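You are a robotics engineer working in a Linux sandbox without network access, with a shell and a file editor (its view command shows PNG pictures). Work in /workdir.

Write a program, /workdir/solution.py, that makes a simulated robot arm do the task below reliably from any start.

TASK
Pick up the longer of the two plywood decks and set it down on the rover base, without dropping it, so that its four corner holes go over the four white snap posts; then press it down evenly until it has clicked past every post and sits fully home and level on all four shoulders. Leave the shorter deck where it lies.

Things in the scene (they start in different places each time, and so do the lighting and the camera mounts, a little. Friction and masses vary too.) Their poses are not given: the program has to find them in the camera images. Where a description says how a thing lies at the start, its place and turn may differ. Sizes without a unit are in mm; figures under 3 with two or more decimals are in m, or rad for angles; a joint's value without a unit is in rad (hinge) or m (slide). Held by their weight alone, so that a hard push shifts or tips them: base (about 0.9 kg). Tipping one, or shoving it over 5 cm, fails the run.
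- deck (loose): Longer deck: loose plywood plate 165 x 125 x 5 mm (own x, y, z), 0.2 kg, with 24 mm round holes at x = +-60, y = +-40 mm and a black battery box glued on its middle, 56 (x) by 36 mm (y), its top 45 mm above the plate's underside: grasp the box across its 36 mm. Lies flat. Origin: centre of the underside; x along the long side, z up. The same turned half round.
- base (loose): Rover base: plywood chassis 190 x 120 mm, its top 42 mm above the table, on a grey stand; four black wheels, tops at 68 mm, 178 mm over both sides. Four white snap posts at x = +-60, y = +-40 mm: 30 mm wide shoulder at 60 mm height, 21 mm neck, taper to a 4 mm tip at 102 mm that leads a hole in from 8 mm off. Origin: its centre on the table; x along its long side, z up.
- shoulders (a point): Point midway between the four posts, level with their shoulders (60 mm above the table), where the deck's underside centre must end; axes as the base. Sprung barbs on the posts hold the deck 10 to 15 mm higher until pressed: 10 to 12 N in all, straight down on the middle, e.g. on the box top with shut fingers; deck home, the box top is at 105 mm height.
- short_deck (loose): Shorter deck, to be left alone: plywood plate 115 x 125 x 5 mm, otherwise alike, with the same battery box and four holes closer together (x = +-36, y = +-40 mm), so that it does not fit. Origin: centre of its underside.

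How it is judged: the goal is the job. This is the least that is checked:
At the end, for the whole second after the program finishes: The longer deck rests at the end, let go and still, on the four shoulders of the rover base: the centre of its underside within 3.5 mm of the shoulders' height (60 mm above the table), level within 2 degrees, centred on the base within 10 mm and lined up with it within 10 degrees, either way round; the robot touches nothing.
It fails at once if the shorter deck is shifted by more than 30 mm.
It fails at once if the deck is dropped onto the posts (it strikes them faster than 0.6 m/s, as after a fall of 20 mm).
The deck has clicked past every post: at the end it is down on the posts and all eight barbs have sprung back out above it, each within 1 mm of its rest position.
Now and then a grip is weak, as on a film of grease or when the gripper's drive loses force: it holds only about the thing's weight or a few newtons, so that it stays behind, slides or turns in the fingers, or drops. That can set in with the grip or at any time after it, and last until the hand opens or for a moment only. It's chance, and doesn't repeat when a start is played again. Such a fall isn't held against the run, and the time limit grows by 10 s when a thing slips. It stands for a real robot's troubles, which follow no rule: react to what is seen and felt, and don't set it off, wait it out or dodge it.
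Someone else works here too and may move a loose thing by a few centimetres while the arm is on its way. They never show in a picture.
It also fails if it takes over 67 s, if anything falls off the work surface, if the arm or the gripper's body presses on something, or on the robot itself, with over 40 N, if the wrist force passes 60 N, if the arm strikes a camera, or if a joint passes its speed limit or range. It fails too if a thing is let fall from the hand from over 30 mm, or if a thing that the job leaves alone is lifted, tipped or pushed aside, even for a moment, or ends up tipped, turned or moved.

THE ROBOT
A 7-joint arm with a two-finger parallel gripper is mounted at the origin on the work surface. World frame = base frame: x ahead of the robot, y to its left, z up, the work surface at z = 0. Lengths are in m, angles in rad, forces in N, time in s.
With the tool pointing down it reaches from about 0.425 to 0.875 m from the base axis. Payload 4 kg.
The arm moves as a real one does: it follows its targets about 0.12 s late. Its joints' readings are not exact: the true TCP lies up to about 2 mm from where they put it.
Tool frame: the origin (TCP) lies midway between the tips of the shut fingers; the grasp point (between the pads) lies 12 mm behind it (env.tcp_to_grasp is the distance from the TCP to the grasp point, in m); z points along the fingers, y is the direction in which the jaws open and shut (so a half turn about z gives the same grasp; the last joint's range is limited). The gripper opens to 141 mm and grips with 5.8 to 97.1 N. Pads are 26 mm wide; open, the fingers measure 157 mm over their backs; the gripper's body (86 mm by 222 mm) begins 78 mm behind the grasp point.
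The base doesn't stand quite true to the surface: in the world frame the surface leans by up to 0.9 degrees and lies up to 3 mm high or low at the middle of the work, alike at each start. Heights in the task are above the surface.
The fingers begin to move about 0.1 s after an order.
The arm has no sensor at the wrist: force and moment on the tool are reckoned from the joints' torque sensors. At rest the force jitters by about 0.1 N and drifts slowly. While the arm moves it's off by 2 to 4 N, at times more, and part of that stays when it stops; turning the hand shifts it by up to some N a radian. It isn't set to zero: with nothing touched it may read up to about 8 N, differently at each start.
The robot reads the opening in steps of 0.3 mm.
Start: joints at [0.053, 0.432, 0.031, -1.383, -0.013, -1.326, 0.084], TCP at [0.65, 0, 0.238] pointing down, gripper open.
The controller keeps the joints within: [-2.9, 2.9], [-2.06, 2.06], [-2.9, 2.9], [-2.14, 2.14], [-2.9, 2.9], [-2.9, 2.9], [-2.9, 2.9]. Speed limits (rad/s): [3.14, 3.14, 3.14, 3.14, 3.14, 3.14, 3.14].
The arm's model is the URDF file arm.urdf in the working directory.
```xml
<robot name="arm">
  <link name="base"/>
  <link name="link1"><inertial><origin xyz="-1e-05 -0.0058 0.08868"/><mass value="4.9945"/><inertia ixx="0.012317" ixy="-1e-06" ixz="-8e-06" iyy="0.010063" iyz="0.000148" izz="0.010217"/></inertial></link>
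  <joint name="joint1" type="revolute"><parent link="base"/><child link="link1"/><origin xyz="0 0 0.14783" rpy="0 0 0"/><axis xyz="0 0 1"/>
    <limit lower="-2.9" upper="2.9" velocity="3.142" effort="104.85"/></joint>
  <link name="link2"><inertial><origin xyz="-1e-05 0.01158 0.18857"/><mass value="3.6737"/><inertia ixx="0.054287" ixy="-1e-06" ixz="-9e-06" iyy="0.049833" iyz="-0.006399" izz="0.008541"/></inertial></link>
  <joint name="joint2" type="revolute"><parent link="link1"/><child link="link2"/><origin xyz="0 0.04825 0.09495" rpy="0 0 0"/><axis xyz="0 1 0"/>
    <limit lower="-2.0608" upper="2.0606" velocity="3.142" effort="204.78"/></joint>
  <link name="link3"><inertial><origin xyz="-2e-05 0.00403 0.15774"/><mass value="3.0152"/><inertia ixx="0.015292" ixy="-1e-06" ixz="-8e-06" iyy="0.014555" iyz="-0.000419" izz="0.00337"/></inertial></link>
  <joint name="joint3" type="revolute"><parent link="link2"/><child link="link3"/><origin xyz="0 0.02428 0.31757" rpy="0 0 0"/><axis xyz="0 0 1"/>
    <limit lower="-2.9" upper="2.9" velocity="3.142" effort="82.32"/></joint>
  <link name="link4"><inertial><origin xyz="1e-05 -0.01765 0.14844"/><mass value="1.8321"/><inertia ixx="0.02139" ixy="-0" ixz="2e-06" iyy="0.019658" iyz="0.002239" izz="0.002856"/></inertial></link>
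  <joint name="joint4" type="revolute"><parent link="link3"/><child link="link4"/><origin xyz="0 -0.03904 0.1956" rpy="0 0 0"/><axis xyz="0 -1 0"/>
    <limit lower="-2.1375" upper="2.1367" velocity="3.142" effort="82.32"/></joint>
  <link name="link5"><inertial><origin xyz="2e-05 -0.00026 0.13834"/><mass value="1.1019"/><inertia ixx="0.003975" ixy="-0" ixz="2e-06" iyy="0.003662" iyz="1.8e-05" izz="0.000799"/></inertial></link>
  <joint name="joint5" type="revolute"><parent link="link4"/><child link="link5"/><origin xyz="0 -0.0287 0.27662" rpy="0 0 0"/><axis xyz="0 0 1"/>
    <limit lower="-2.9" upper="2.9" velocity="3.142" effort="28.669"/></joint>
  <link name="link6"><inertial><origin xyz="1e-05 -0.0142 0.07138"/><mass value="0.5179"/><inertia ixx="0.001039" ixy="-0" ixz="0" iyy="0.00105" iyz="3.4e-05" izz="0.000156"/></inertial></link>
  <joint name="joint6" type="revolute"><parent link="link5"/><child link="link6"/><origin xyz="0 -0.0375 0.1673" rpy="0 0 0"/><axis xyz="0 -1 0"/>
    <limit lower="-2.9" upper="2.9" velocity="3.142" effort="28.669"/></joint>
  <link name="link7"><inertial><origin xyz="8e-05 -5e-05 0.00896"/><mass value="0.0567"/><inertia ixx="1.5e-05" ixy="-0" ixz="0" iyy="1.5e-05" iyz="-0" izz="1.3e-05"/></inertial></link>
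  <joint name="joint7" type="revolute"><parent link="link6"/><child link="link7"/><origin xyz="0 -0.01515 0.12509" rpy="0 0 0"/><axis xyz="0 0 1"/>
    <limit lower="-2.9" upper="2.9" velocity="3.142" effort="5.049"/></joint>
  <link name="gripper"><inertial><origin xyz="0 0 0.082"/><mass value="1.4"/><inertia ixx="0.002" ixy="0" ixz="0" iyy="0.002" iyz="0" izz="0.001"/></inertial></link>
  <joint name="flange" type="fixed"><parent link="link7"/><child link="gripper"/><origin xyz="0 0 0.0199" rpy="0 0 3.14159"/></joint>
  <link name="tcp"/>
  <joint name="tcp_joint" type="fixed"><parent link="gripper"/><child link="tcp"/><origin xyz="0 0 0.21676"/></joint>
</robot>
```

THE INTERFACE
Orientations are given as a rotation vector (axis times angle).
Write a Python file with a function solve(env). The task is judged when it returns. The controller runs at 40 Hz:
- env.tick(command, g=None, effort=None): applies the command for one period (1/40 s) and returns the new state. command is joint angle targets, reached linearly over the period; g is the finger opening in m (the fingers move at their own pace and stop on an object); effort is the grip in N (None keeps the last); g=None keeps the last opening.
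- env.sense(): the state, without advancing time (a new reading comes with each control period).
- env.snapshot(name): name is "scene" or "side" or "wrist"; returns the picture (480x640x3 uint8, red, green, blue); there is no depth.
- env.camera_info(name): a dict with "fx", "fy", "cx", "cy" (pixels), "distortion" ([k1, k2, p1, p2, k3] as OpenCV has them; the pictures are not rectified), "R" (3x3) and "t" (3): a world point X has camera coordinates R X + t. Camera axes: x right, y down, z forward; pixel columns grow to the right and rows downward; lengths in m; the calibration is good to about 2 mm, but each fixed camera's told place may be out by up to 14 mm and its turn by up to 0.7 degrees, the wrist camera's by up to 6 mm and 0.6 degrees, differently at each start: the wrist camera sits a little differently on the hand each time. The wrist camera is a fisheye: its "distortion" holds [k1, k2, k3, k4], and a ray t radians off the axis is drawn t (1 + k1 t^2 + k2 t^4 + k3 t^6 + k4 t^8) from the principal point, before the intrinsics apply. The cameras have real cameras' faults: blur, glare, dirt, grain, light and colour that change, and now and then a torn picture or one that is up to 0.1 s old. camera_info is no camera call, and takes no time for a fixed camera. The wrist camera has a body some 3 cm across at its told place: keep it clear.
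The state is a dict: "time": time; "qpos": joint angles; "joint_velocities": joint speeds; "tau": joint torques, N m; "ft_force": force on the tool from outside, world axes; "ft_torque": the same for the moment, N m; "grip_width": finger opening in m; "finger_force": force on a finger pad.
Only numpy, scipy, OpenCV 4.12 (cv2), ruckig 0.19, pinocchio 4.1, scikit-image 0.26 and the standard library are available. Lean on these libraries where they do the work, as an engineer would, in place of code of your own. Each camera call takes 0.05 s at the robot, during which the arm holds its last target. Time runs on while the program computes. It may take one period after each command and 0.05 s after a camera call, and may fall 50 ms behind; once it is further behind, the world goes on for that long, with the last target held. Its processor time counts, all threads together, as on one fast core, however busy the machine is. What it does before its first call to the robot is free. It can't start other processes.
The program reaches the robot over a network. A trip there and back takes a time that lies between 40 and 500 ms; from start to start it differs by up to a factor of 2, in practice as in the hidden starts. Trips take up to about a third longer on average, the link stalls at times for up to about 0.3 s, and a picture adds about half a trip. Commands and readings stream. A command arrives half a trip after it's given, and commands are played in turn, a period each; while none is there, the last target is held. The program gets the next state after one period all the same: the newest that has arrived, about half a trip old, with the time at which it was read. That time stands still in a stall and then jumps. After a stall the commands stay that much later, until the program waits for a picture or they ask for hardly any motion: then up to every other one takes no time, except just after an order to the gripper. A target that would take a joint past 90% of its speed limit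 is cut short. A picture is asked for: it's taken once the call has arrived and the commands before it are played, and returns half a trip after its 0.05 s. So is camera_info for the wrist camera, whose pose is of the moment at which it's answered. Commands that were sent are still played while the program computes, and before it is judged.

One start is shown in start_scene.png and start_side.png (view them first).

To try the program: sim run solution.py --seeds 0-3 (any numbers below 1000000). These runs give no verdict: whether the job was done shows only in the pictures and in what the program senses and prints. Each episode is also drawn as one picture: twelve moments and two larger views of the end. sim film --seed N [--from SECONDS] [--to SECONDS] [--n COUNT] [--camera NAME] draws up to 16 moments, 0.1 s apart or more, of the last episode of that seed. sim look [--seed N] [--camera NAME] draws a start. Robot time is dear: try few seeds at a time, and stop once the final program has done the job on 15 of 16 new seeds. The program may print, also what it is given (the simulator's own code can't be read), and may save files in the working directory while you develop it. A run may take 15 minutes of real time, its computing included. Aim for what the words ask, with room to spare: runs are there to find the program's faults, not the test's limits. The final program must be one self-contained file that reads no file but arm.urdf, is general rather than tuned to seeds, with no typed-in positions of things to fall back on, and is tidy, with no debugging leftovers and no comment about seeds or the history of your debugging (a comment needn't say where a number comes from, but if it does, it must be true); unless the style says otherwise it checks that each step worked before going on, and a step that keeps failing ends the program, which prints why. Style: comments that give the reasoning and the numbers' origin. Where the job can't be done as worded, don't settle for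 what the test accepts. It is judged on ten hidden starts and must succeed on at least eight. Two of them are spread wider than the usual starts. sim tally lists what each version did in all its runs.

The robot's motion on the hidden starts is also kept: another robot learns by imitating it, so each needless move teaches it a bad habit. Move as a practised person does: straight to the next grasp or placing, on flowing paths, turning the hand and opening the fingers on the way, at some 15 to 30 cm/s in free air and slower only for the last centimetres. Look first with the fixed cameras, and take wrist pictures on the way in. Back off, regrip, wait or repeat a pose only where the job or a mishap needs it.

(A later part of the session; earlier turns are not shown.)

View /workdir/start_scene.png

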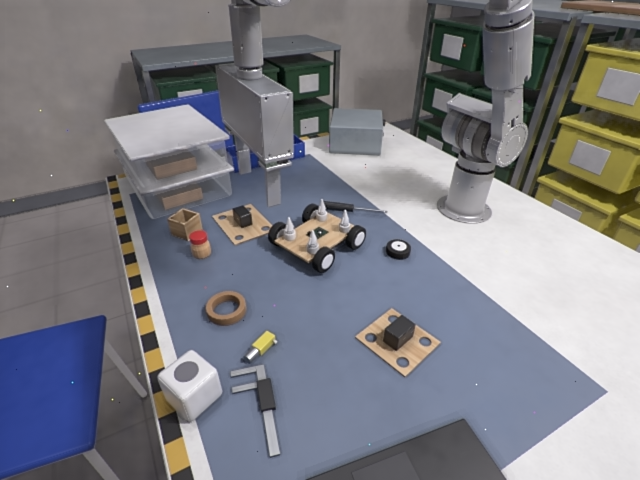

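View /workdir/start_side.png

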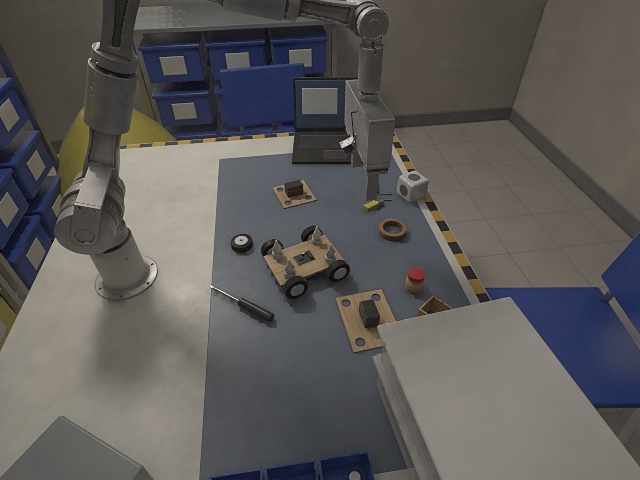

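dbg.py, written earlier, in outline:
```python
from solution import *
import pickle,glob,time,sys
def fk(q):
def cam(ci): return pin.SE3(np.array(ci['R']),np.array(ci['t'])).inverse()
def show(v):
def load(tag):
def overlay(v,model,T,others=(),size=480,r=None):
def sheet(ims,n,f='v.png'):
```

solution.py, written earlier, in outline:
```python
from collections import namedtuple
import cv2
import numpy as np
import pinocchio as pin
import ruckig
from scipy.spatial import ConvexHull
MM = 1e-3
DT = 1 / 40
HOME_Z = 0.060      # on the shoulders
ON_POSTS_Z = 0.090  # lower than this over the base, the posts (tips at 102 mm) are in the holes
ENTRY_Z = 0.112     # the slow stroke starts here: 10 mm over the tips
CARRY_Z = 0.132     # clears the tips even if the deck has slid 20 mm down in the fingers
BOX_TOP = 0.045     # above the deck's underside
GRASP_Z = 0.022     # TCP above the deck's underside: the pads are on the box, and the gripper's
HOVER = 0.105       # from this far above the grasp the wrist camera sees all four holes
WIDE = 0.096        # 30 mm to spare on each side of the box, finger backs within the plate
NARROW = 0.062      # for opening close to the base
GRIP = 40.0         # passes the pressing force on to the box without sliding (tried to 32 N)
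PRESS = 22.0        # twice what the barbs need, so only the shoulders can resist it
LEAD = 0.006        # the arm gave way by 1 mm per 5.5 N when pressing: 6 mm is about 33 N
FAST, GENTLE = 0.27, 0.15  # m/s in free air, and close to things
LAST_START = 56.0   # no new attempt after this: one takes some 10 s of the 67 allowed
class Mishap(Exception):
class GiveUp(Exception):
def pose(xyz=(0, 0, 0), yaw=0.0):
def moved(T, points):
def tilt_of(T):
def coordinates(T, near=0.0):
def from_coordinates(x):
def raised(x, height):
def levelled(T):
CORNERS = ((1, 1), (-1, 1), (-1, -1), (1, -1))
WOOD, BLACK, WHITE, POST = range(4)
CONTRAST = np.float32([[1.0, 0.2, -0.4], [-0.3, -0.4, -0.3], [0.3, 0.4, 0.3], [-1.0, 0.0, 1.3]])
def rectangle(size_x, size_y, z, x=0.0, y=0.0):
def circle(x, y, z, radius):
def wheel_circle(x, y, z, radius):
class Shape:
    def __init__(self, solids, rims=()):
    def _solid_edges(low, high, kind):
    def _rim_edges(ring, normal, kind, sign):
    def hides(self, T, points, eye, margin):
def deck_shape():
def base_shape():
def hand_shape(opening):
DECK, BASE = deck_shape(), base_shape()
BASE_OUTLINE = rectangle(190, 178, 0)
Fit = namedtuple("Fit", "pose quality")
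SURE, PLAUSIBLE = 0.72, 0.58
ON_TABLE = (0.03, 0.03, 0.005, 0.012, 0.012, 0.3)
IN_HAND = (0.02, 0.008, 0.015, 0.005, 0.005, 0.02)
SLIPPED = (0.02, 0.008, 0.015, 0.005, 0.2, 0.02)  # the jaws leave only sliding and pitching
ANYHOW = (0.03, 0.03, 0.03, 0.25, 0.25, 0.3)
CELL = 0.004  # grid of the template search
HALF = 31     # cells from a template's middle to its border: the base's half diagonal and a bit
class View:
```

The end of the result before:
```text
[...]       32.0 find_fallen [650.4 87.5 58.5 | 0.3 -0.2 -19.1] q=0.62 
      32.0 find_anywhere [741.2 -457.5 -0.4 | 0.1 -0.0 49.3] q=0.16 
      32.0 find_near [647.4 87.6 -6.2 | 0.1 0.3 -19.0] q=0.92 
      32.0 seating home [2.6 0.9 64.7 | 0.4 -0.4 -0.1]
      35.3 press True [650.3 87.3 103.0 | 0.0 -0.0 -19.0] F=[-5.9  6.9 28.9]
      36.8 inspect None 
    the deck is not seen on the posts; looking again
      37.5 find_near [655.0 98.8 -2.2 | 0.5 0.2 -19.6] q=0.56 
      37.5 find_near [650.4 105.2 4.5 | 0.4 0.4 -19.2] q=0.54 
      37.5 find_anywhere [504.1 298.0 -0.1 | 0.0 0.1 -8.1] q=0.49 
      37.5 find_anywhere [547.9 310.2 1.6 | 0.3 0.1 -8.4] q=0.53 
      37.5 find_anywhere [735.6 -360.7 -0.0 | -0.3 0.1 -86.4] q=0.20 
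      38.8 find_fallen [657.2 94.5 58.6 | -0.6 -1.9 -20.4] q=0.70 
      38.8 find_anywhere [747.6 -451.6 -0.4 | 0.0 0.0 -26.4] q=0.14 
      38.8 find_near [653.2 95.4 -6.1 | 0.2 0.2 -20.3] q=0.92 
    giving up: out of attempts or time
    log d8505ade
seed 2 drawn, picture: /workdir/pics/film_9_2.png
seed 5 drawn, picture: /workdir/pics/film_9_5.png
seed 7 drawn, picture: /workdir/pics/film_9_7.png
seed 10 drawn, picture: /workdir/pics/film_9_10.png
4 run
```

```bash
cd /workdir; cat > t7.py <<'E'
from dbg import *
ims=[]
for tag,b in (('2a731c3e',(.546,.01,-.1)),('efb049d2',(.502,.078,-10)),('e88166e5',(.569,.126,-12)),('d8505ade',(.632,.058,-15))):
    L,V=load(tag); W=[v for v in V if v.name=='wrist']; b=pose((b[0],b[1],-.003),np.radians(b[2]))
    v=W[1]; d=find_in_hand(v,v.hand,pose((0,0,-GRASP_Z))); f=find_near(v,BASE,b,[(DECK,d.pose)])
    ims+=[overlay(v,DECK,d.pose),overlay(v,BASE,f.pose,[(DECK,d.pose)])]
    v=[w for w in W if w.t>10][0]
    class R: look=lambda s,n:v
    dd,bb=inspect(R(),f.pose); ims+=[overlay(v,DECK,dd),overlay(v,BASE,bb,[(DECK,dd)])]
sheet(ims,4)
L,V=load('efb049d2'); trace(L,6.3,13.4,3)
L,V=load('2a731c3e'); trace(L,2.2,6,3)
E
export OMP_NUM_THREADS=1; python t7.py
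```

View /workdir/v.png

```text
198 6.33 [435.4 261.2 152.6 | -0.0 -0.0 -42.6] [420.1 326.4 153.1 | 0.2 0.0 -60.7] [ 1.8 -2.3 -2.7] [-0.98 -0.49 -0.61] 35.9 39.8
201 6.41 [440.3 241.5 152.4 | -0.0 -0.0 -36.9] [424.8 306.8 153.1 | 0.1 0.1 -55.2] [ 1.9 -3.3 -1.9] [-1.11 -0.54 -0.58] 35.9 39.8
204 6.48 [445.2 221.9 152.2 | -0.0 -0.0 -31.3] [429.9 287.1 152.9 | 0.1 0.0 -49.7] [ 3.9 -3.2 -2.6] [-1.18 -1.15 -0.92] 35.9 39.8
207 6.55 [450.1 202.3 152.0 | -0.0 -0.0 -25.7] [434.3 269.6 152.8 | 0.1 0.0 -44.7] [ 1.  -2.9 -2.4] [-1.04 -0.27 -0.3 ] 35.9 39.8
210 6.63 [454.8 183.7 151.8 | -0.0 -0.0 -20.4] [439.9 247.8 152.6 | 0.1 0.0 -38.4] [ 2.2 -3.7 -2.5] [-1.34 -0.65 -0.46] 35.9 39.8
213 6.71 [458.8 167.6 151.6 | -0.0 -0.0 -15.7] [444.9 228.1 152.4 | 0.1 0.0 -32.8] [ 2.7 -3.  -3.5] [-1.33 -0.84 -0.52] 35.9 39.8
216 6.78 [461.9 155.2 151.5 | -0.0 -0.0 -12.2] [449.8 208.5 152.2 | 0.1 0.0 -27.1] [ 1.6 -3.2 -4.5] [-1.55 -0.56 -0.19] 35.9 39.8
219 6.86 [463.9 147.2 151.4 | -0.0 -0.0 -9.8] [454.5 189.7 152.0 | 0.1 0.0 -21.6] [ 0.3 -2.5 -2.3] [-0.85 -0.07  0.16] 35.9 39.8
222 6.93 [465.0 143.1 151.3 | -0.0 -0.0 -8.7] [458.7 172.2 151.8 | 0.1 0.1 -17.1] [ 1.3 -2.3 -3.2] [-0.92 -0.46 -0.08] 35.9 39.8
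225 7.00 [465.3 141.7 151.3 | -0.0 -0.0 -8.3] [462.2 157.6 151.7 | 0.0 0.1 -14.0] [ 1.8 -3.7 -2.7] [-1.05 -0.43  0.03] 35.9 39.8
228 7.08 [465.3 141.6 151.3 | -0.0 -0.0 -8.2] [464.3 145.2 151.8 | -0.1 0.2 -11.5] [ 0.7 -6.9 -1.3] [-1.5  -0.21  0.17] 35.9 39.8
231 7.16 [465.3 141.6 151.3 | 0.0 -0.0 -8.2] [465.2 141.2 151.6 | -0.1 0.2 -9.6] [ 0.5 -5.4 -3.4] [-1.79 -0.29  0.38] 35.9 39.8
234 8.18 [465.4 141.5 151.3 | -0.0 -0.0 -8.2] [465.2 141.9 151.2 | 0.0 0.0 -8.2] [ 0.2 -2.8 -1.7] [-0.84 -0.05  0.25] 35.9 39.8
237 8.25 [465.9 140.6 151.0 | -0.0 -0.0 -8.3] [465.2 141.8 151.2 | 0.0 0.0 -8.2] [ 0.1 -2.6 -1.9] [-0.89 -0.06  0.24] 35.9 39.8
240 8.32 [467.6 137.7 149.9 | -0.0 -0.0 -8.4] [465.2 141.8 151.2 | 0.0 0.0 -8.2] [ 0.2 -2.7 -1.9] [-0.9  -0.08  0.24] 35.9 39.8
243 8.40 [471.0 131.7 147.8 | -0.0 -0.0 -8.5] [465.3 141.7 151.2 | 0.0 0.0 -8.2] [ 0.8 -2.5 -2.2] [-0.89 -0.28  0.1 ] 35.9 39.8
246 8.47 [476.0 122.9 144.6 | -0.0 -0.0 -8.8] [465.9 140.7 151.2 | 0.0 -0.0 -8.3] [ 1.2 -1.4 -2.4] [-0.74 -0.45 -0.02] 35.9 39.8
249 8.55 [481.9 112.7 140.9 | -0.0 -0.0 -9.1] [467.5 137.4 151.1 | 0.0 -0.1 -8.3] [ 0.9 -1.4 -0.9] [-0.7  -0.38  0.02] 35.9 39.8
252 8.62 [487.9 102.2 137.2 | -0.0 -0.0 -9.5] [469.9 130.9 148.6 | -0.0 -0.1 -8.4] [-0.1 -2.2 -1.4] [-0.87 -0.02  0.26] 35.9 39.8
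255 8.70 [493.4 92.6 133.7 | -0.0 -0.0 -9.7] [473.8 122.3 144.9 | -0.1 0.1 -8.7] [ 0.5 -3.3 -1.2] [-0.99 -0.18  0.18] 35.9 39.8
258 8.78 [497.7 85.2 131.1 | -0.0 -0.0 -10.0] [479.9 112.6 141.3 | -0.1 0.0 -9.1] [ 0.2 -2.7 -2.2] [-0.88  0.    0.28] 35.9 39.8
261 8.84 [500.1 81.0 129.4 | -0.0 -0.0 -10.1] [485.2 104.2 138.2 | -0.1 0.0 -9.4] [ 1.1 -3.1 -1.2] [-0.88 -0.26  0.12] 35.9 39.8
264 8.93 [501.1 79.4 128.7 | -0.0 -0.0 -10.2] [491.5 94.0 134.5 | -0.1 0.0 -9.7] [ 0.8 -2.6 -1.9] [-0.78 -0.19  0.12] 35.9 39.8
267 9.00 [501.2 79.1 127.9 | -0.0 0.0 -10.2] [496.5 85.7 131.7 | -0.0 -0.0 -10.1] [ 0.2 -2.6 -2.7] [-0.9  -0.06  0.24] 35.9 39.8
270 9.07 [501.2 79.1 126.0 | -0.0 0.0 -10.2] [500.9 78.1 129.8 | -0.0 -0.2 -10.6] [ 3.2 -4.3 -3.3] [-1.13 -0.86 -0.17] 35.9 39.8
273 9.15 [501.2 79.1 124.0 | -0.0 0.0 -10.2] [501.8 75.2 129.1 | -0.1 -0.1 -10.7] [ 1.8 -3.1 -0.5] [-0.47 -0.42 -0.12] 35.9 39.8
276 9.22 [501.2 79.1 122.7 | -0.0 0.0 -10.2] [501.2 77.8 127.9 | -0.0 0.0 -10.4] [ 1.3 -3.5 -2.8] [-1.14 -0.43  0.07] 35.9 39.8
279 9.29 [501.2 79.1 121.7 | -0.0 0.0 -10.2] [500.8 80.9 127.0 | 0.0 0.1 -10.0] [-0.2 -2.4 -1.6] [-1.03 -0.16  0.18] 35.9 39.8
282 9.38 [501.2 79.1 120.7 | -0.0 0.0 -10.2] [503.0 80.5 125.8 | 0.1 -0.2 -10.1] [-0.1 -4.2 -1.8] [-1.4   0.11  0.46] 35.9 39.8
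285 9.45 [501.2 79.1 119.6 | -0.0 0.0 -10.2] [504.1 79.9 124.5 | 0.1 -0.3 -10.2] [ 1.2 -3.5 -2.2] [-1.15 -0.33  0.14] 35.9 39.8
288 9.53 [501.2 79.1 118.3 | -0.0 0.0 -10.2] [503.8 80.0 123.1 | 0.1 -0.3 -10.2] [ 1.3 -4.6 -2. ] [-1.45 -0.39  0.19] 35.9 39.8
291 9.60 [501.2 79.1 116.9 | -0.0 0.0 -10.2] [502.7 80.5 121.7 | 0.1 -0.2 -10.1] [ 1.  -3.9 -1.4] [-1.1  -0.22  0.18] 35.9 39.8
294 9.68 [501.2 79.1 115.5 | -0.0 0.0 -10.2] [501.5 81.0 120.4 | 0.0 -0.0 -10.0] [ 1.4 -2.  -2.2] [-0.95 -0.52 -0.01] 35.9 39.8
297 9.75 [501.2 79.1 114.1 | -0.0 0.0 -10.2] [501.0 79.9 118.9 | -0.0 0.0 -10.1] [ 1.9 -3.6 -1.8] [-1.03 -0.6  -0.05] 35.9 39.8
300 9.82 [501.2 79.1 112.6 | -0.0 0.0 -10.2] [500.6 79.7 117.4 | -0.0 0.1 -10.1] [ 1.4 -2.1 -2.2] [-0.74 -0.51 -0.07] 35.9 39.8
303 9.90 [501.2 79.1 111.1 | -0.0 0.0 -10.2] [500.8 79.4 115.9 | -0.0 0.1 -10.1] [ 1.  -3.2 -2. ] [-1.08 -0.33  0.12] 35.9 39.8
306 9.97 [501.2 79.1 109.7 | -0.0 0.0 -10.2] [500.9 79.1 114.5 | -0.0 0.0 -10.1] [ 1.9 -3.2 -2.5] [-1.2  -0.67 -0.04] 35.9 39.8
309 10.05 [501.2 79.1 108.2 | -0.0 0.0 -10.2] [501.1 78.8 113.1 | -0.1 0.0 -10.1] [ 1.9 -3.4 -2.2] [-1.15 -0.62 -0.01] 35.9 39.8
312 10.12 [501.2 79.1 106.8 | -0.0 0.0 -10.2] [501.1 78.7 111.5 | -0.0 0.0 -10.2] [ 1.8 -3.5 -2.9] [-1.29 -0.66  0.01] 35.9 39.8
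315 10.20 [501.2 79.1 105.3 | -0.0 0.0 -10.2] [501.1 78.6 110.0 | -0.0 0.0 -10.2] [ 1.5 -3.4 -1.6] [-0.99 -0.44  0.03] 35.9 39.8
318 10.28 [501.2 79.1 103.7 | -0.0 0.0 -10.2] [501.2 78.8 108.6 | -0.0 0.0 -10.2] [ 1.7 -3.4 -2.3] [-1.19 -0.56  0.01] 35.9 39.8
321 10.35 [501.2 79.1 102.3 | -0.0 0.0 -10.2] [501.2 78.9 107.1 | -0.0 0.0 -10.2] [ 1.4 -3.5 -1.7] [-1.12 -0.43  0.09] 35.9 39.8
324 10.43 [501.2 79.1 100.8 | -0.0 0.0 -10.2] [501.2 78.9 105.6 | -0.0 0.0 -10.2] [ 0.7 -2.3 -2.1] [-0.81 -0.2   0.11] 35.9 39.8
327 10.50 [501.2 79.1 99.3 | -0.0 0.0 -10.2] [501.2 79.0 104.1 | -0.0 0.0 -10.2] [ 1.3 -1.4 -2.6] [-0.66 -0.48 -0.08] 35.9 39.8
330 10.57 [501.2 79.1 97.8 | -0.0 0.0 -10.2] [501.2 79.0 102.6 | -0.0 0.0 -10.2] [ 1.8 -3.6 -2.7] [-1.29 -0.64  0.01] 35.9 39.8
333 10.65 [501.2 79.1 96.3 | -0.0 0.0 -10.2] [501.2 79.0 101.1 | -0.0 0.0 -10.2] [ 0.9 -3.6 -1.7] [-1.12 -0.28  0.17] 35.9 39.8
336 10.72 [501.2 79.1 94.9 | -0.0 0.0 -10.2] [501.8 79.1 99.7 | 0.0 -0.1 -10.3] [ 2.2 -4.9 -1.3] [-1.48 -0.64  0.07] 35.9 39.8
339 10.80 [501.2 79.1 93.4 | -0.0 0.0 -10.2] [502.3 79.3 98.2 | 0.0 -0.2 -10.4] [ 0.5 -3.1  0. ] [-0.66  0.02  0.22] 35.9 39.8
342 10.88 [501.2 79.1 92.0 | -0.0 0.0 -10.2] [502.7 79.3 96.7 | 0.0 -0.2 -10.4] [ 1.6 -3.8 -0.4] [-1.03 -0.4   0.13] 35.9 39.8
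345 10.94 [501.2 79.1 90.5 | -0.0 0.0 -10.2] [503.0 79.2 95.7 | 0.0 -0.2 -10.4] [ 2.8 -3.9  0. ] [-0.99 -0.7   0.06] 35.9 39.8
348 11.02 [501.2 79.1 89.3 | -0.0 0.0 -10.2] [503.2 79.1 94.5 | 0.0 -0.3 -10.3] [ 3.1 -4.  -0.1] [-1.21 -0.87  0.12] 35.9 39.8
351 11.09 [501.2 79.1 88.2 | -0.0 0.0 -10.2] [503.2 79.0 93.2 | 0.0 -0.3 -10.3] [ 4.2 -3.2  1.2] [-1.03 -1.19 -0.03] 35.9 39.8
354 11.18 [501.2 79.1 86.9 | -0.0 0.0 -10.2] [503.3 78.9 92.0 | 0.0 -0.3 -10.1] [ 4.3 -3.6  3.4] [-1.15 -1.23  0.08] 35.9 39.8
357 11.25 [501.2 79.1 85.7 | -0.0 0.0 -10.2] [503.3 78.9 90.9 | 0.0 -0.3 -10.0] [ 4.8 -4.3  7.2] [-1.24 -1.31 -0.02] 35.9 39.8
360 11.32 [501.2 79.1 84.7 | -0.0 0.0 -10.2] [503.3 78.9 89.9 | 0.0 -0.3 -10.0] [ 4.4 -4.   8.2] [-1.33 -1.3  -0.08] 35.9 39.8
363 11.40 [501.2 79.1 83.7 | -0.0 0.0 -10.2] [503.3 79.0 88.8 | 0.0 -0.3 -10.0] [ 3.3 -2.7  6.9] [-1.16 -0.97  0.05] 35.9 39.8
366 11.47 [501.2 79.1 82.7 | -0.0 0.0 -10.2] [503.2 79.0 87.5 | 0.0 -0.3 -10.0] [ 3.5 -3.2  7.2] [-1.18 -0.9   0.09] 35.9 39.8
369 11.55 [501.2 79.1 81.3 | -0.0 0.0 -10.2] [503.1 79.0 86.0 | 0.0 -0.2 -10.0] [ 5.7 -3.3  2.8] [-0.97 -1.46 -0.06] 35.9 39.8
372 11.62 [501.2 79.1 79.8 | -0.0 0.0 -10.2] [502.9 78.9 84.8 | 0.0 -0.2 -10.0] [ 5.3 -2.6  3.4] [-0.78 -1.33 -0.  ] 35.9 39.8
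375 11.69 [501.2 79.1 78.5 | -0.0 0.0 -10.2] [502.3 78.8 83.4 | 0.0 -0.1 -10.0] [ 4.5 -2.9  2.5] [-0.86 -1.16  0.06] 35.9 39.8
378 11.77 [501.2 79.1 77.0 | -0.0 0.0 -10.2] [500.6 78.8 81.2 | -0.0 0.1 -10.0] [ 0.7 -4.3 -2.6] [-1.57 -0.23  0.62] 35.9 39.8
381 11.85 [501.2 79.1 75.0 | -0.0 0.0 -10.2] [499.4 79.0 79.5 | 0.0 0.2 -10.1] [-1.2 -3.2  4.3] [-0.62 -0.2   0.25] 35.9 39.7
384 11.93 [501.2 79.1 73.3 | -0.0 0.0 -10.2] [499.4 79.0 79.3 | -0.0 0.3 -10.1] [-1.1 -4.3 12.3] [-0.62 -0.4   0.21] 35.9 39.6
387 12.00 [501.2 79.1 72.8 | -0.0 0.0 -10.2] [499.3 78.8 78.8 | -0.0 0.3 -10.0] [-2.9 -4.9 18.8] [-0.33  0.17  0.3 ] 35.9 39.9
390 12.07 [501.2 79.1 72.5 | -0.0 0.0 -10.2] [499.3 78.5 77.9 | -0.0 0.3 -10.1] [-5.6 -5.5 27.6] [-0.62  0.66  0.28] 35.9 40.2
393 12.15 [501.2 79.1 72.7 | 0.0 -0.0 -10.2] [499.2 78.2 77.6 | -0.1 0.3 -10.1] [-7.5 -5.9 35. ] [-0.67  1.02  0.22] 35.9 40.3
396 12.22 [501.2 79.1 74.1 | -0.0 -0.0 -10.2] [499.2 78.2 77.5 | -0.1 0.3 -10.1] [-8.5 -4.6 38.4] [-0.28  1.27  0.12] 35.9 40.3
399 12.29 [501.2 79.1 76.0 | -0.0 -0.0 -10.2] [499.2 78.2 77.5 | -0.1 0.3 -10.1] [-9.5 -5.1 39.3] [-0.42  1.53  0.21] 35.9 40.3
402 12.38 [501.2 79.1 77.0 | 0.0 -0.0 -10.2] [499.2 78.2 77.5 | -0.1 0.3 -10.1] [-9.8 -4.7 39.4] [-0.32  1.6   0.22] 35.9 40.3
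405 12.45 [501.2 79.1 78.1 | -0.0 -0.0 -10.2] [500.1 78.9 75.3 | 0.0 0.2 -10.2] [ 2.2 -4.2 -3.6] [-1.54 -0.73  0.01] 38.2 0.0
408 12.53 [501.2 79.1 81.6 | -0.0 -0.0 -10.2] [499.0 79.0 75.0 | 0.0 0.3 -10.2] [-0.1 -4.4  2.3] [-1.33  0.04  0.39] 46.7 0.0
411 12.60 [501.2 79.1 88.8 | -0.0 -0.0 -10.2] [498.4 79.7 75.0 | -0.0 0.4 -10.1] [ 0.6 -4.4  2.4] [-1.2  -0.04  0.36] 56.8 0.0
414 12.68 [501.2 79.1 99.1 | -0.0 -0.0 -10.2] [499.2 79.5 74.8 | 0.0 0.3 -10.2] [ 1.8 -4.2 -0.3] [-1.44 -0.4   0.25] 60.9 0.0
417 12.75 [501.2 79.1 111.0 | -0.0 -0.0 -10.2] [497.2 78.9 77.3 | -0.0 0.6 -10.2] [-0.3 -2.7 -2.6] [-1.09 -0.06  0.3 ] 61.7 0.0
420 12.82 [501.2 79.1 123.0 | -0.0 -0.0 -10.2] [496.5 78.9 84.3 | -0.1 0.7 -10.2] [ 0.1 -3.6 -2.7] [-1.35 -0.25  0.24] 61.9 0.0
423 12.90 [501.2 79.1 133.6 | -0.0 -0.0 -10.2] [498.3 79.4 94.8 | -0.0 0.5 -10.1] [ 1.9 -3.7 -2.5] [-1.53 -0.77  0.  ] 61.9 0.0
426 12.97 [501.2 79.1 141.4 | -0.0 -0.0 -10.2] [499.9 79.9 106.6 | 0.0 0.2 -10.1] [ 1.4 -2.9 -1. ] [-1.1  -0.51  0.05] 61.9 0.0
429 13.05 [501.2 79.1 145.4 | -0.0 -0.0 -10.2] [500.8 80.1 118.5 | 0.1 0.1 -10.1] [ 0.7 -2.3 -1.7] [-1.12 -0.35  0.14] 61.9 0.0
432 13.12 [501.2 79.1 146.8 | -0.0 -0.0 -10.2] [501.0 80.1 129.3 | 0.1 0.0 -10.1] [ 1.  -4.7 -1.4] [-1.86 -0.48  0.27] 61.9 0.0
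435 13.20 [501.2 79.1 146.9 | -0.0 -0.0 -10.2] [501.2 79.9 137.8 | 0.1 0.0 -10.1] [ 2.4 -2.6 -0.9] [-1.14 -0.86 -0.17] 61.9 0.0
57 2.21 [619.3 194.1 123.0 | -0.0 0.0 -67.3] [620.6 195.7 126.6 | 0.1 -0.3 -67.1] [-1.7 -1.4 -3.2] [ 0.11 -0.29  0.07] 96.0 0.0
60 2.28 [619.4 193.9 122.5 | -0.0 0.0 -67.3] [620.2 194.9 125.5 | 0.1 -0.2 -67.2] [-1.8 -0.8 -3.4] [ 0.09 -0.3   0.02] 96.0 0.0
63 2.36 [619.8 193.0 120.1 | -0.0 -0.0 -67.4] [619.9 194.6 124.6 | 0.0 -0.1 -67.2] [-1.4 -1.4 -3.1] [ 0.12 -0.26  0.09] 96.0 0.0
66 2.43 [620.9 190.9 114.8 | 0.0 -0.0 -67.6] [619.7 194.4 123.8 | 0.0 -0.1 -67.3] [-1.2 -1.6 -3.4] [ 0.16 -0.29  0.09] 92.1 0.0
69 2.51 [622.5 187.9 106.9 | 0.0 -0.0 -68.0] [619.8 194.3 122.1 | 0.0 -0.1 -67.3] [-1.1 -1.2 -4.4] [ 0.19 -0.38  0.07] 82.8 0.0
72 2.58 [624.3 184.3 97.7 | 0.0 -0.0 -68.4] [620.5 193.4 118.3 | 0.0 -0.1 -67.5] [-1.7 -0.9 -3.2] [ 0.19 -0.32  0.07] 72.5 0.0
75 2.66 [626.1 180.8 87.6 | 0.0 -0.0 -68.8] [621.6 190.9 111.9 | 0.0 -0.1 -67.7] [-2.4 -1.3 -2. ] [ 0.15 -0.24  0.08] 64.5 0.0
78 2.73 [627.7 177.9 76.4 | 0.0 -0.0 -69.1] [623.1 187.3 103.5 | 0.0 -0.0 -68.1] [ 0.5 -0.9 -4. ] [ 0.15 -0.27  0.1 ] 62.4 0.0
81 2.81 [628.6 176.0 64.7 | 0.0 -0.0 -69.3] [624.9 183.5 93.9 | -0.0 0.0 -68.5] [-1.1 -1.7 -3.3] [ 0.14 -0.3   0.11] 62.2 0.0
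84 2.88 [629.0 175.3 53.4 | 0.0 -0.0 -69.4] [626.7 179.9 83.4 | -0.0 0.0 -68.9] [-1.4 -0.9 -4.1] [ 0.11 -0.39  0.05] 61.9 0.0
87 2.96 [629.1 175.1 42.7 | 0.0 -0.0 -69.4] [628.0 177.0 72.1 | -0.0 0.0 -69.2] [-1.5 -1.5 -4.2] [ 0.12 -0.4   0.07] 61.9 0.0
90 3.03 [629.1 175.1 33.0 | 0.0 -0.0 -69.4] [628.8 174.9 60.7 | -0.1 0.0 -69.4] [-0.9 -2.6 -4.2] [ 0.17 -0.34  0.16] 61.9 0.0
93 3.11 [629.1 175.1 25.2 | 0.0 -0.0 -69.4] [629.2 173.5 49.8 | -0.1 0.0 -69.6] [-0.8 -1.6 -3.3] [ 0.11 -0.27  0.1 ] 61.9 0.0
96 3.18 [629.1 175.1 20.8 | -0.0 -0.0 -69.4] [629.4 173.0 39.7 | -0.1 -0.0 -69.6] [-0.7 -2.5 -2.7] [ 0.13 -0.21  0.16] 61.9 0.0
99 3.26 [629.1 175.1 19.2 | -0.0 0.0 -69.4] [629.2 173.5 30.7 | -0.1 0.0 -69.6] [-1.5 -2.1 -4.1] [ 0.16 -0.3   0.14] 61.9 0.0
102 3.33 [629.1 175.1 19.0 | -0.0 0.0 -69.4] [628.9 174.1 24.7 | -0.1 0.0 -69.5] [-0.4 -1.5 -3.8] [ 0.15 -0.23  0.11] 61.9 0.0
105 3.67 [629.1 175.1 19.0 | 0.0 -0.0 -69.4] [630.6 175.6 19.3 | 0.1 -0.2 -69.0] [ 1.1 -1.  -4.9] [ 0.22 -0.08  0.2 ] 36.1 7.2
108 3.75 [629.1 175.2 19.0 | 0.0 -0.0 -69.4] [630.8 175.7 19.4 | 0.1 -0.3 -69.0] [-0.5 -2.  -2.1] [ 0.16 -0.27  0.15] 35.9 39.7
111 3.83 [629.2 176.2 19.0 | 0.0 -0.0 -69.4] [630.8 175.7 19.4 | 0.1 -0.3 -69.0] [-0.7 -1.8 -2.2] [ 0.15 -0.24  0.12] 35.9 39.7
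114 3.90 [629.5 179.7 19.0 | 0.0 -0.0 -69.4] [630.8 175.7 19.4 | 0.1 -0.3 -69.0] [-0.6 -1.8 -2.2] [ 0.18 -0.25  0.14] 35.9 39.7
117 3.98 [630.0 185.3 19.0 | 0.0 -0.0 -69.4] [630.7 175.7 19.3 | 0.1 -0.2 -69.0] [ 0.5 -1.5 -0.5] [ 0.17 -0.42  0.25] 35.9 39.8
120 4.05 [630.6 191.8 19.0 | 0.0 -0.0 -69.4] [630.5 175.8 19.2 | 0.0 -0.2 -69.3] [ 1.6 -3.9  2.9] [-0.07 -0.57  0.4 ] 35.9 39.8
123 4.12 [631.2 197.5 19.0 | 0.0 -0.0 -69.4] [630.6 176.1 19.2 | -0.0 -0.0 -69.7] [-2.  -4.   5.4] [-0.18 -0.46  0.23] 35.9 39.7
126 4.20 [631.5 201.1 19.0 | 0.0 -0.0 -69.4] [631.1 177.8 19.2 | -0.3 0.0 -70.2] [-3.4 -6.   4.3] [-0.66 -0.8  -0.07] 35.9 39.6
129 4.28 [631.6 202.3 19.2 | 0.0 -0.0 -69.4] [632.1 184.0 19.3 | -0.3 -0.0 -70.1] [-0.6 -5.4  3.7] [-0.3  -0.57  0.16] 35.9 39.6
132 4.35 [631.6 202.4 21.0 | 0.0 -0.0 -69.4] [632.6 189.1 19.3 | -0.3 -0.0 -70.1] [-0.5 -4.3  3.5] [-0.32 -0.57  0.09] 35.9 39.6
135 4.42 [631.6 202.4 25.6 | 0.0 -0.0 -69.4] [632.8 192.1 19.3 | -0.3 -0.0 -70.1] [-0.7 -4.1  3.1] [-0.34 -0.56  0.06] 35.9 39.6
138 4.50 [631.6 202.4 34.5 | 0.0 -0.0 -69.4] [632.5 194.4 19.4 | -0.1 0.0 -70.2] [-1.  -2.4 -1.5] [-0.29 -0.98 -0.01] 35.9 39.6
141 4.58 [631.6 202.4 47.8 | 0.0 -0.0 -69.4] [631.2 195.9 19.9 | -0.1 0.2 -70.1] [ 0.1 -2.1 -4.3] [-0.04 -0.78  0.07] 35.9 39.7
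144 4.65 [631.6 202.4 64.3 | 0.0 -0.0 -69.4] [628.0 197.8 22.9 | -0.1 0.7 -69.9] [ -1.5  -3.1 -12.4] [ 0.67 -0.33  0.22] 35.9 39.7
147 4.72 [631.6 202.4 82.6 | 0.0 -0.0 -69.4] [625.7 199.9 31.6 | -0.2 1.0 -69.8] [ -0.8  -1.5 -11.5] [ 0.36 -0.31  0.04] 35.9 39.7
150 4.80 [631.6 202.4 101.2 | 0.0 -0.0 -69.4] [625.6 203.8 48.0 | -0.1 0.9 -69.5] [-1.6 -0.5 -8.9] [ 0.26 -0.41  0.1 ] 35.9 40.0
153 4.87 [631.5 202.3 118.6 | 0.0 -0.0 -69.4] [626.6 207.1 64.3 | -0.0 0.7 -69.1] [-0.5 -2.  -6.6] [ 0.15 -0.42  0.14] 35.9 40.0
156 4.95 [630.5 201.2 133.4 | 0.0 -0.0 -68.9] [628.4 209.2 84.9 | 0.1 0.4 -69.0] [ 0.1 -0.8 -7.6] [ 0.26 -0.56  0.1 ] 35.9 40.0
159 5.03 [627.9 198.4 144.0 | 0.0 -0.0 -67.5] [628.8 208.4 103.2 | 0.1 0.3 -69.0] [-0.6 -1.8 -7.1] [ 0.17 -0.46  0.11] 35.9 40.0
162 5.10 [623.0 192.9 150.1 | -0.0 -0.0 -64.8] [628.5 208.0 119.7 | 0.1 0.3 -68.7] [-1.  -2.2 -6.8] [ 0.25 -0.52  0.12] 35.9 40.0
165 5.17 [615.5 184.8 152.5 | -0.0 -0.0 -60.9] [627.0 206.6 133.2 | 0.1 0.2 -67.8] [-0.7 -0.3 -5.1] [ 0.38 -0.38  0.14] 35.9 40.0
168 5.25 [606.0 174.3 152.8 | -0.0 -0.0 -55.8] [624.6 201.4 143.7 | 0.0 0.1 -65.9] [-0.3 -1.4 -6.3] [ 0.22 -0.44  0.08] 35.9 40.0
171 5.33 [595.2 162.5 152.3 | -0.0 -0.0 -50.0] [620.9 195.3 150.3 | 0.1 -0.2 -62.8] [ 1.3 -1.1 -4.3] [ 0.35 -0.57  0.13] 35.9 40.0
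174 5.40 [584.0 150.1 151.8 | -0.0 -0.0 -44.0] [612.0 186.2 152.3 | 0.1 0.0 -58.6] [ 0.8 -0.4 -4.3] [ 0.22 -0.2   0.09] 35.9 40.0
177 5.47 [572.7 137.8 151.2 | -0.0 -0.0 -38.0] [603.4 176.5 152.6 | 0.1 0.0 -54.0] [-0.2 -2.1 -5.7] [ 0.32 -0.3   0.16] 35.9 40.0
180 5.55 [561.5 125.4 150.7 | -0.0 -0.0 -32.0] [591.5 163.0 152.4 | 0.0 0.1 -47.8] [ 0.  -1.5 -5.6] [ 0.26 -0.24  0.1 ] 35.9 40.0
183 5.62 [550.2 113.0 150.2 | -0.0 -0.0 -26.0] [580.5 150.5 152.1 | 0.0 0.1 -41.9] [-0.1 -1.6 -5.1] [ 0.24 -0.19  0.09] 35.9 40.0
186 5.70 [539.2 101.0 149.7 | -0.0 -0.0 -20.1] [569.4 138.0 151.7 | 0.0 0.1 -35.9] [ 0.7 -1.3 -4.7] [ 0.23 -0.13  0.1 ] 35.9 40.0
189 5.78 [529.4 90.2 149.2 | -0.0 -0.0 -14.9] [558.2 125.5 151.3 | 0.0 0.1 -29.9] [ 0.2 -0.8 -5.2] [ 0.24 -0.14  0.04] 35.9 40.0
192 5.85 [521.5 81.5 148.8 | -0.0 -0.0 -10.6] [547.1 113.0 150.9 | 0.0 0.1 -23.8] [ 0.6 -0.4 -6. ] [ 0.28 -0.13  0.06] 35.9 40.0
195 5.92 [516.0 75.4 148.6 | -0.0 -0.0 -7.7] [535.5 101.0 150.6 | -0.0 0.3 -18.1] [-0.2 -2.3 -5.7] [ 0.34 -0.11  0.06] 35.9 40.0
198 6.00 [512.9 72.1 148.4 | -0.0 -0.0 -6.1] [526.0 90.6 150.1 | -0.0 0.3 -13.4] [ 0.  -0.6 -6. ] [ 0.26 -0.02  0.06] 35.9 40.0
```

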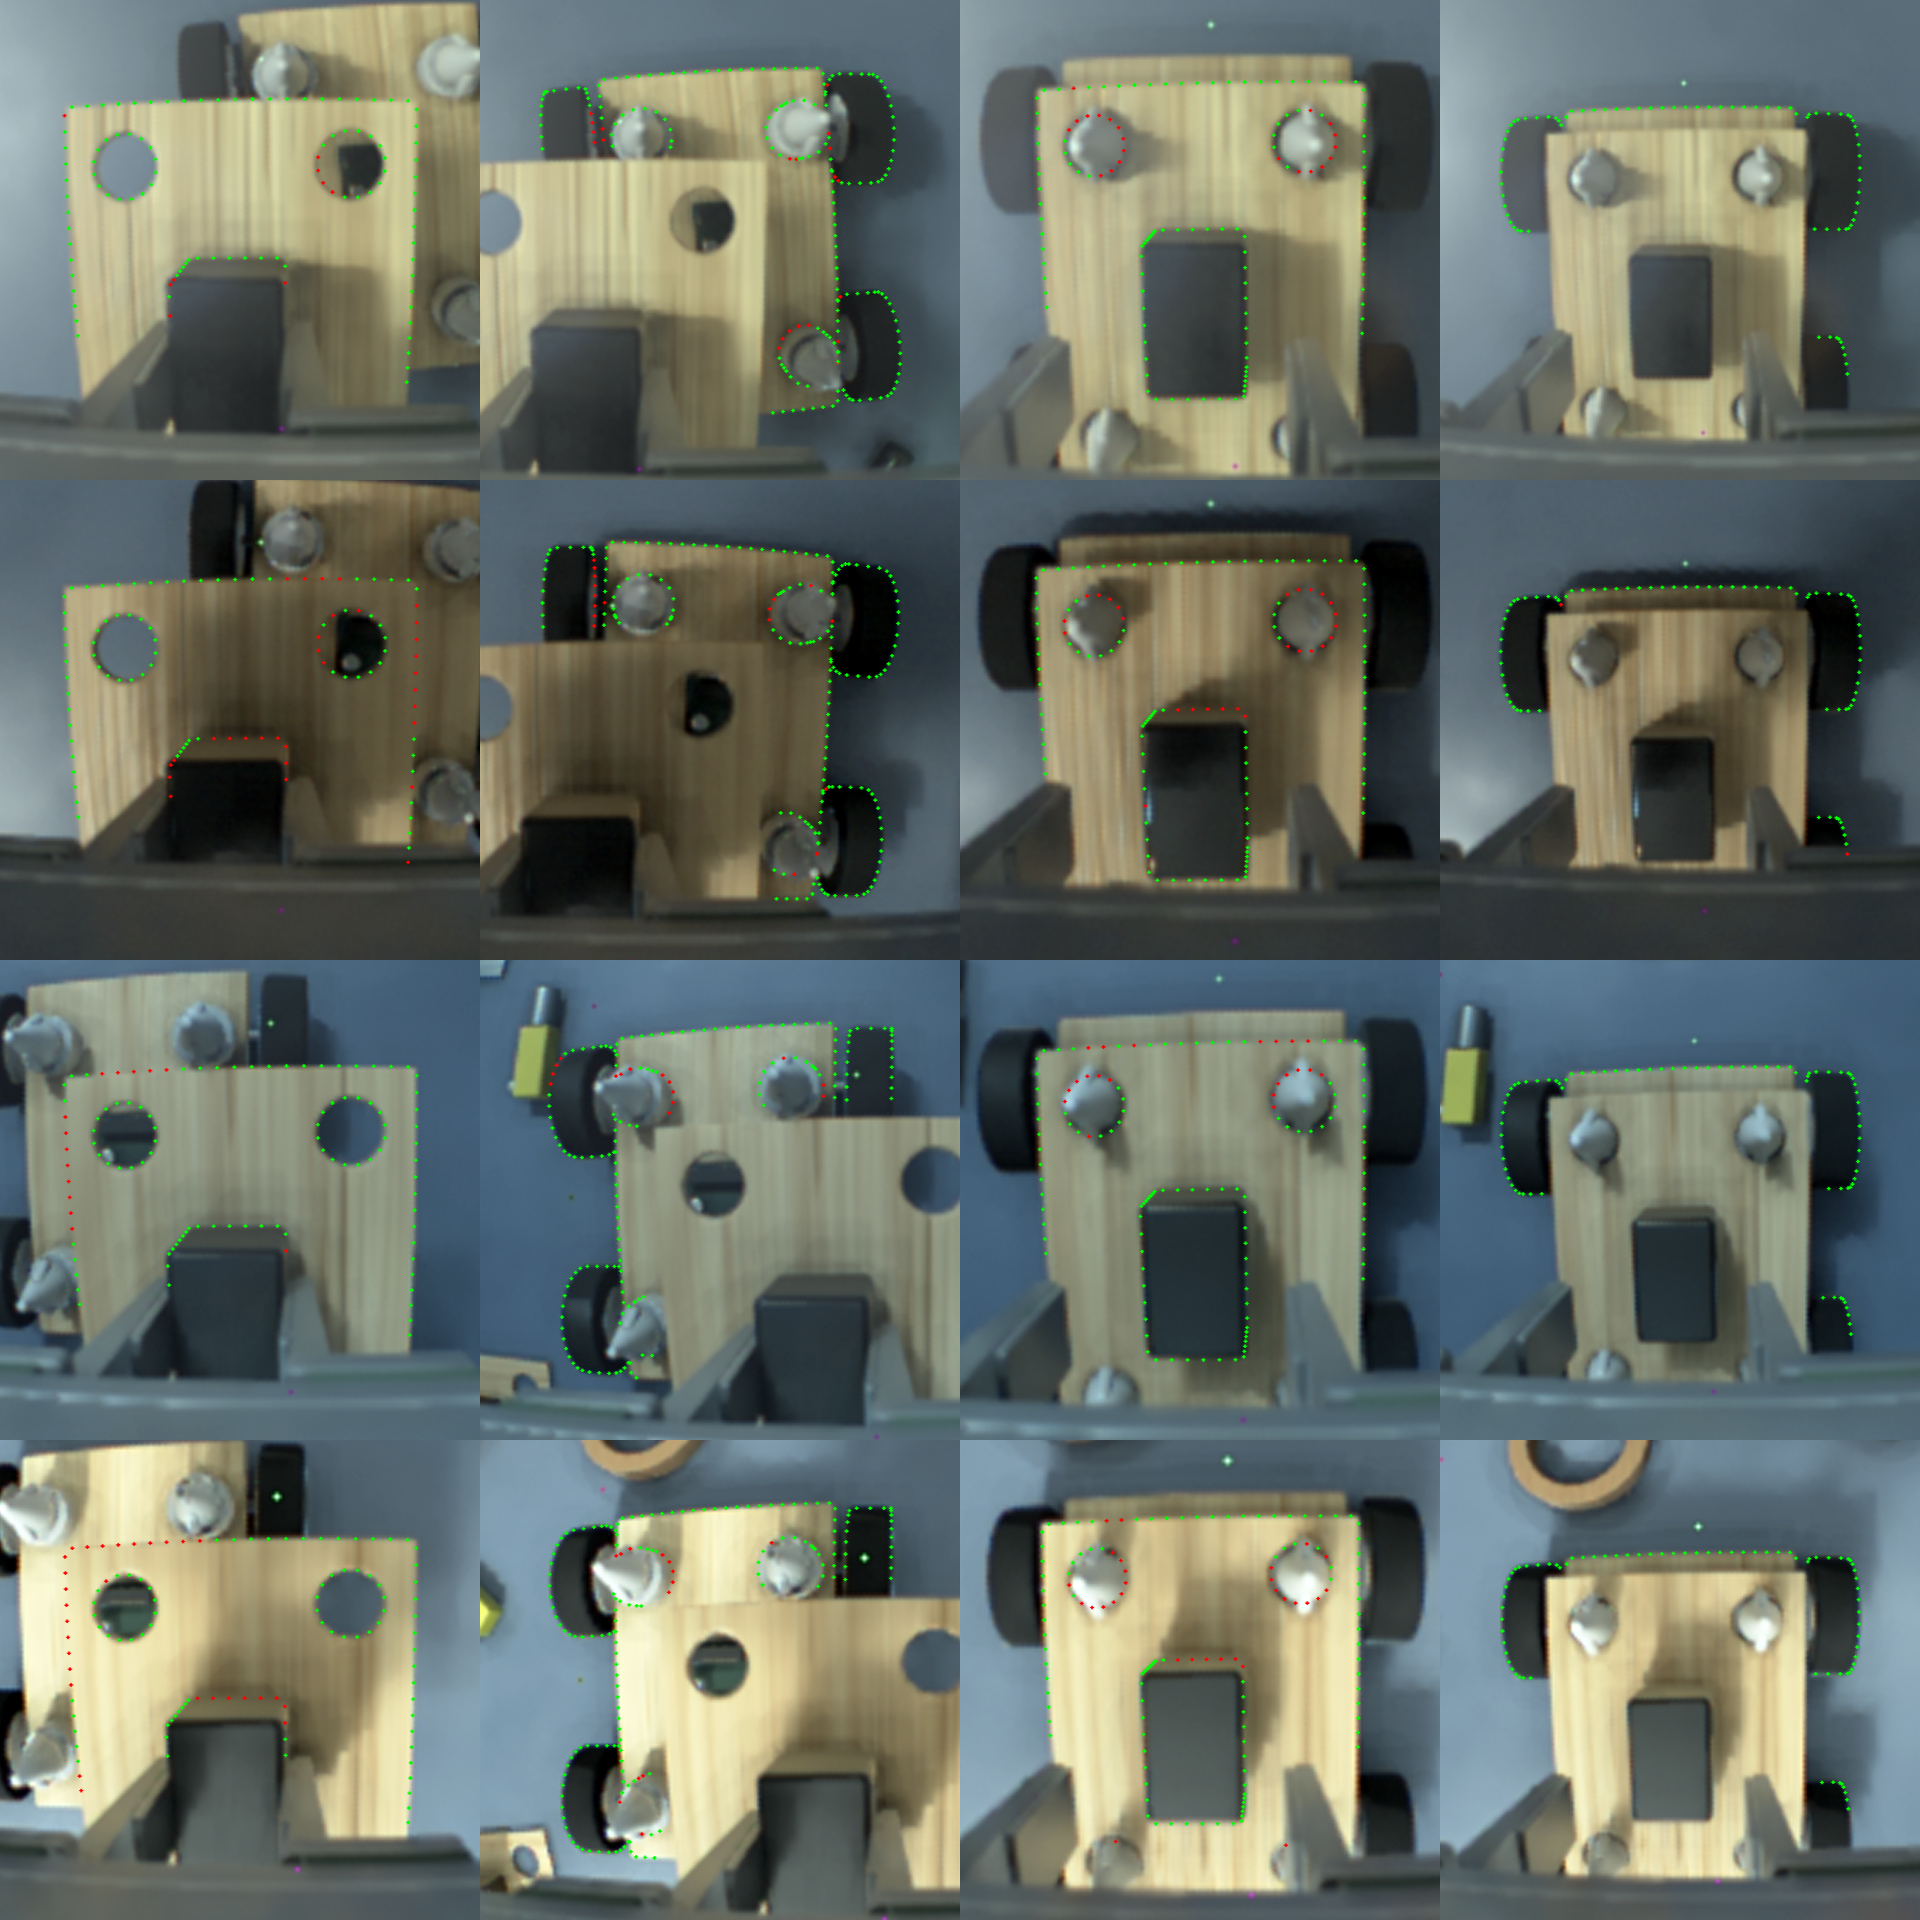

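```bash
cd /workdir; cat > t8.py <<'E'
from dbg import *
import solution as S
data=[]
for tag,b in (('217504601',(.592,.089,-12.5)),('2a731c3e',(.546,.01,-.1)),('efb049d2',(.502,.078,-10)),('e88166e5',(.569,.126,-12)),('d8505ade',(.632,.058,-15))):
    L,V=load(tag); W=[v for v in V if v.name=='wrist']; b=pose((b[0],b[1],-.003),np.radians(b[2]))
    data.append((W[-1] if tag[0:3]=='217' else [w for w in W if w.t>10][0],b,W[0]))
e0=View.edges
for bleed in (0,.15,.3,.45):
  for bb_ in (0,.15,.3):
    def e(s,shape,T,index,span):
        o,c,J=e0(s,shape,T,index,span); return o-np.array([bleed,-bb_,bleed,0])[shape.kind[index]],c,J
    View.edges=e; out=[]
    for v,b,h in data:
        d=fit(v,DECK,b*pose((0,0,.06)),ANYHOW,spans=(4,3,2,2))
        f=fit(v,BASE,b,ON_TABLE,[(DECK,d.pose)],spans=(4,3,2,2))
        d=fit(v,DECK,d.pose,ANYHOW,[(BASE,f.pose)],spans=(3,2,2))
        x=coordinates(f.pose.inverse()*d.pose); out.append([x[2]*1e3,*np.degrees(x[3:5]),d.quality,f.quality])
    out=np.array(out); print(bleed,bb_,out[:,0].round(1),out[:,1].round(1),out[:,2].round(1),out[:,3:].mean(0).round(3))
E
export OMP_NUM_THREADS=1; python t8.py
```

```text
0 0 [64.3 63.9 65.  65.6 65.2] [ 0.4 -0.1  0.4  0.1  0.7] [1.7 2.  2.4 1.9 2.3] [0.864 0.897]
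0 0.15 [64.1 63.6 64.7 65.3 65. ] [ 0.2 -0.3  0.1 -0.2  0.4] [1.9 2.  2.4 2.  2.4] [0.852 0.895]
0 0.3 [64.  63.3 64.4 65.2 64.9] [-0.1 -0.5 -0.3 -0.4  0.2] [1.9 2.1 2.3 2.1 2.8] [0.834 0.893]
0.15 0 [63.6 63.3 64.3 64.5 64.7] [ 0.4 -0.3  0.4 -0.2  0.6] [1.8 2.  2.4 1.5 2.4] [0.859 0.897]
0.15 0.15 [63.5 63.3 63.7 64.6 64.6] [ 0.  -0.5 -0.1 -0.3  0.2] [1.7 2.1 2.2 1.9 2.6] [0.841 0.895]
0.15 0.3 [63.1 62.6 63.7 64.4 64.7] [-0.1 -0.7 -0.4 -0.5  0.1] [1.8 2.  2.2 1.9 3.1] [0.828 0.893]
0.3 0 [62.9 62.5 63.7 64.  64.4] [ 0.1 -0.4  0.2 -0.2  0.5] [1.5 1.8 2.3 1.3 2.8] [0.856 0.897]
0.3 0.15 [62.7 62.4 63.3 63.6 64.3] [-0.1 -0.6 -0.2 -0.5  0.2] [1.6 1.9 2.3 1.4 2.9] [0.842 0.89 ]
0.3 0.3 [62.3 62.1 63.  63.5 63.8] [-0.4 -0.9 -0.8 -0.7 -0.1] [1.6 2.  2.1 1.5 2.9] [0.813 0.886]
0.45 0 [62.1 61.7 62.7 63.3 63.5] [ 0.  -0.6 -0.1 -0.4  0.3] [1.4 1.6 2.  1.3 2.6] [0.862 0.895]
0.45 0.15 [62.  61.4 62.6 62.9 63.1] [-0.3 -0.8 -0.5 -0.6 -0.1] [1.6 1.6 2.  1.3 2.6] [0.828 0.888]
0.45 0.3 [61.8 60.9 62.  62.6 63. ] [-0.5 -1.1 -1.1 -0.9 -0.2] [1.6 1.4 1.6 1.3 2.8] [0.805 0.879]
```

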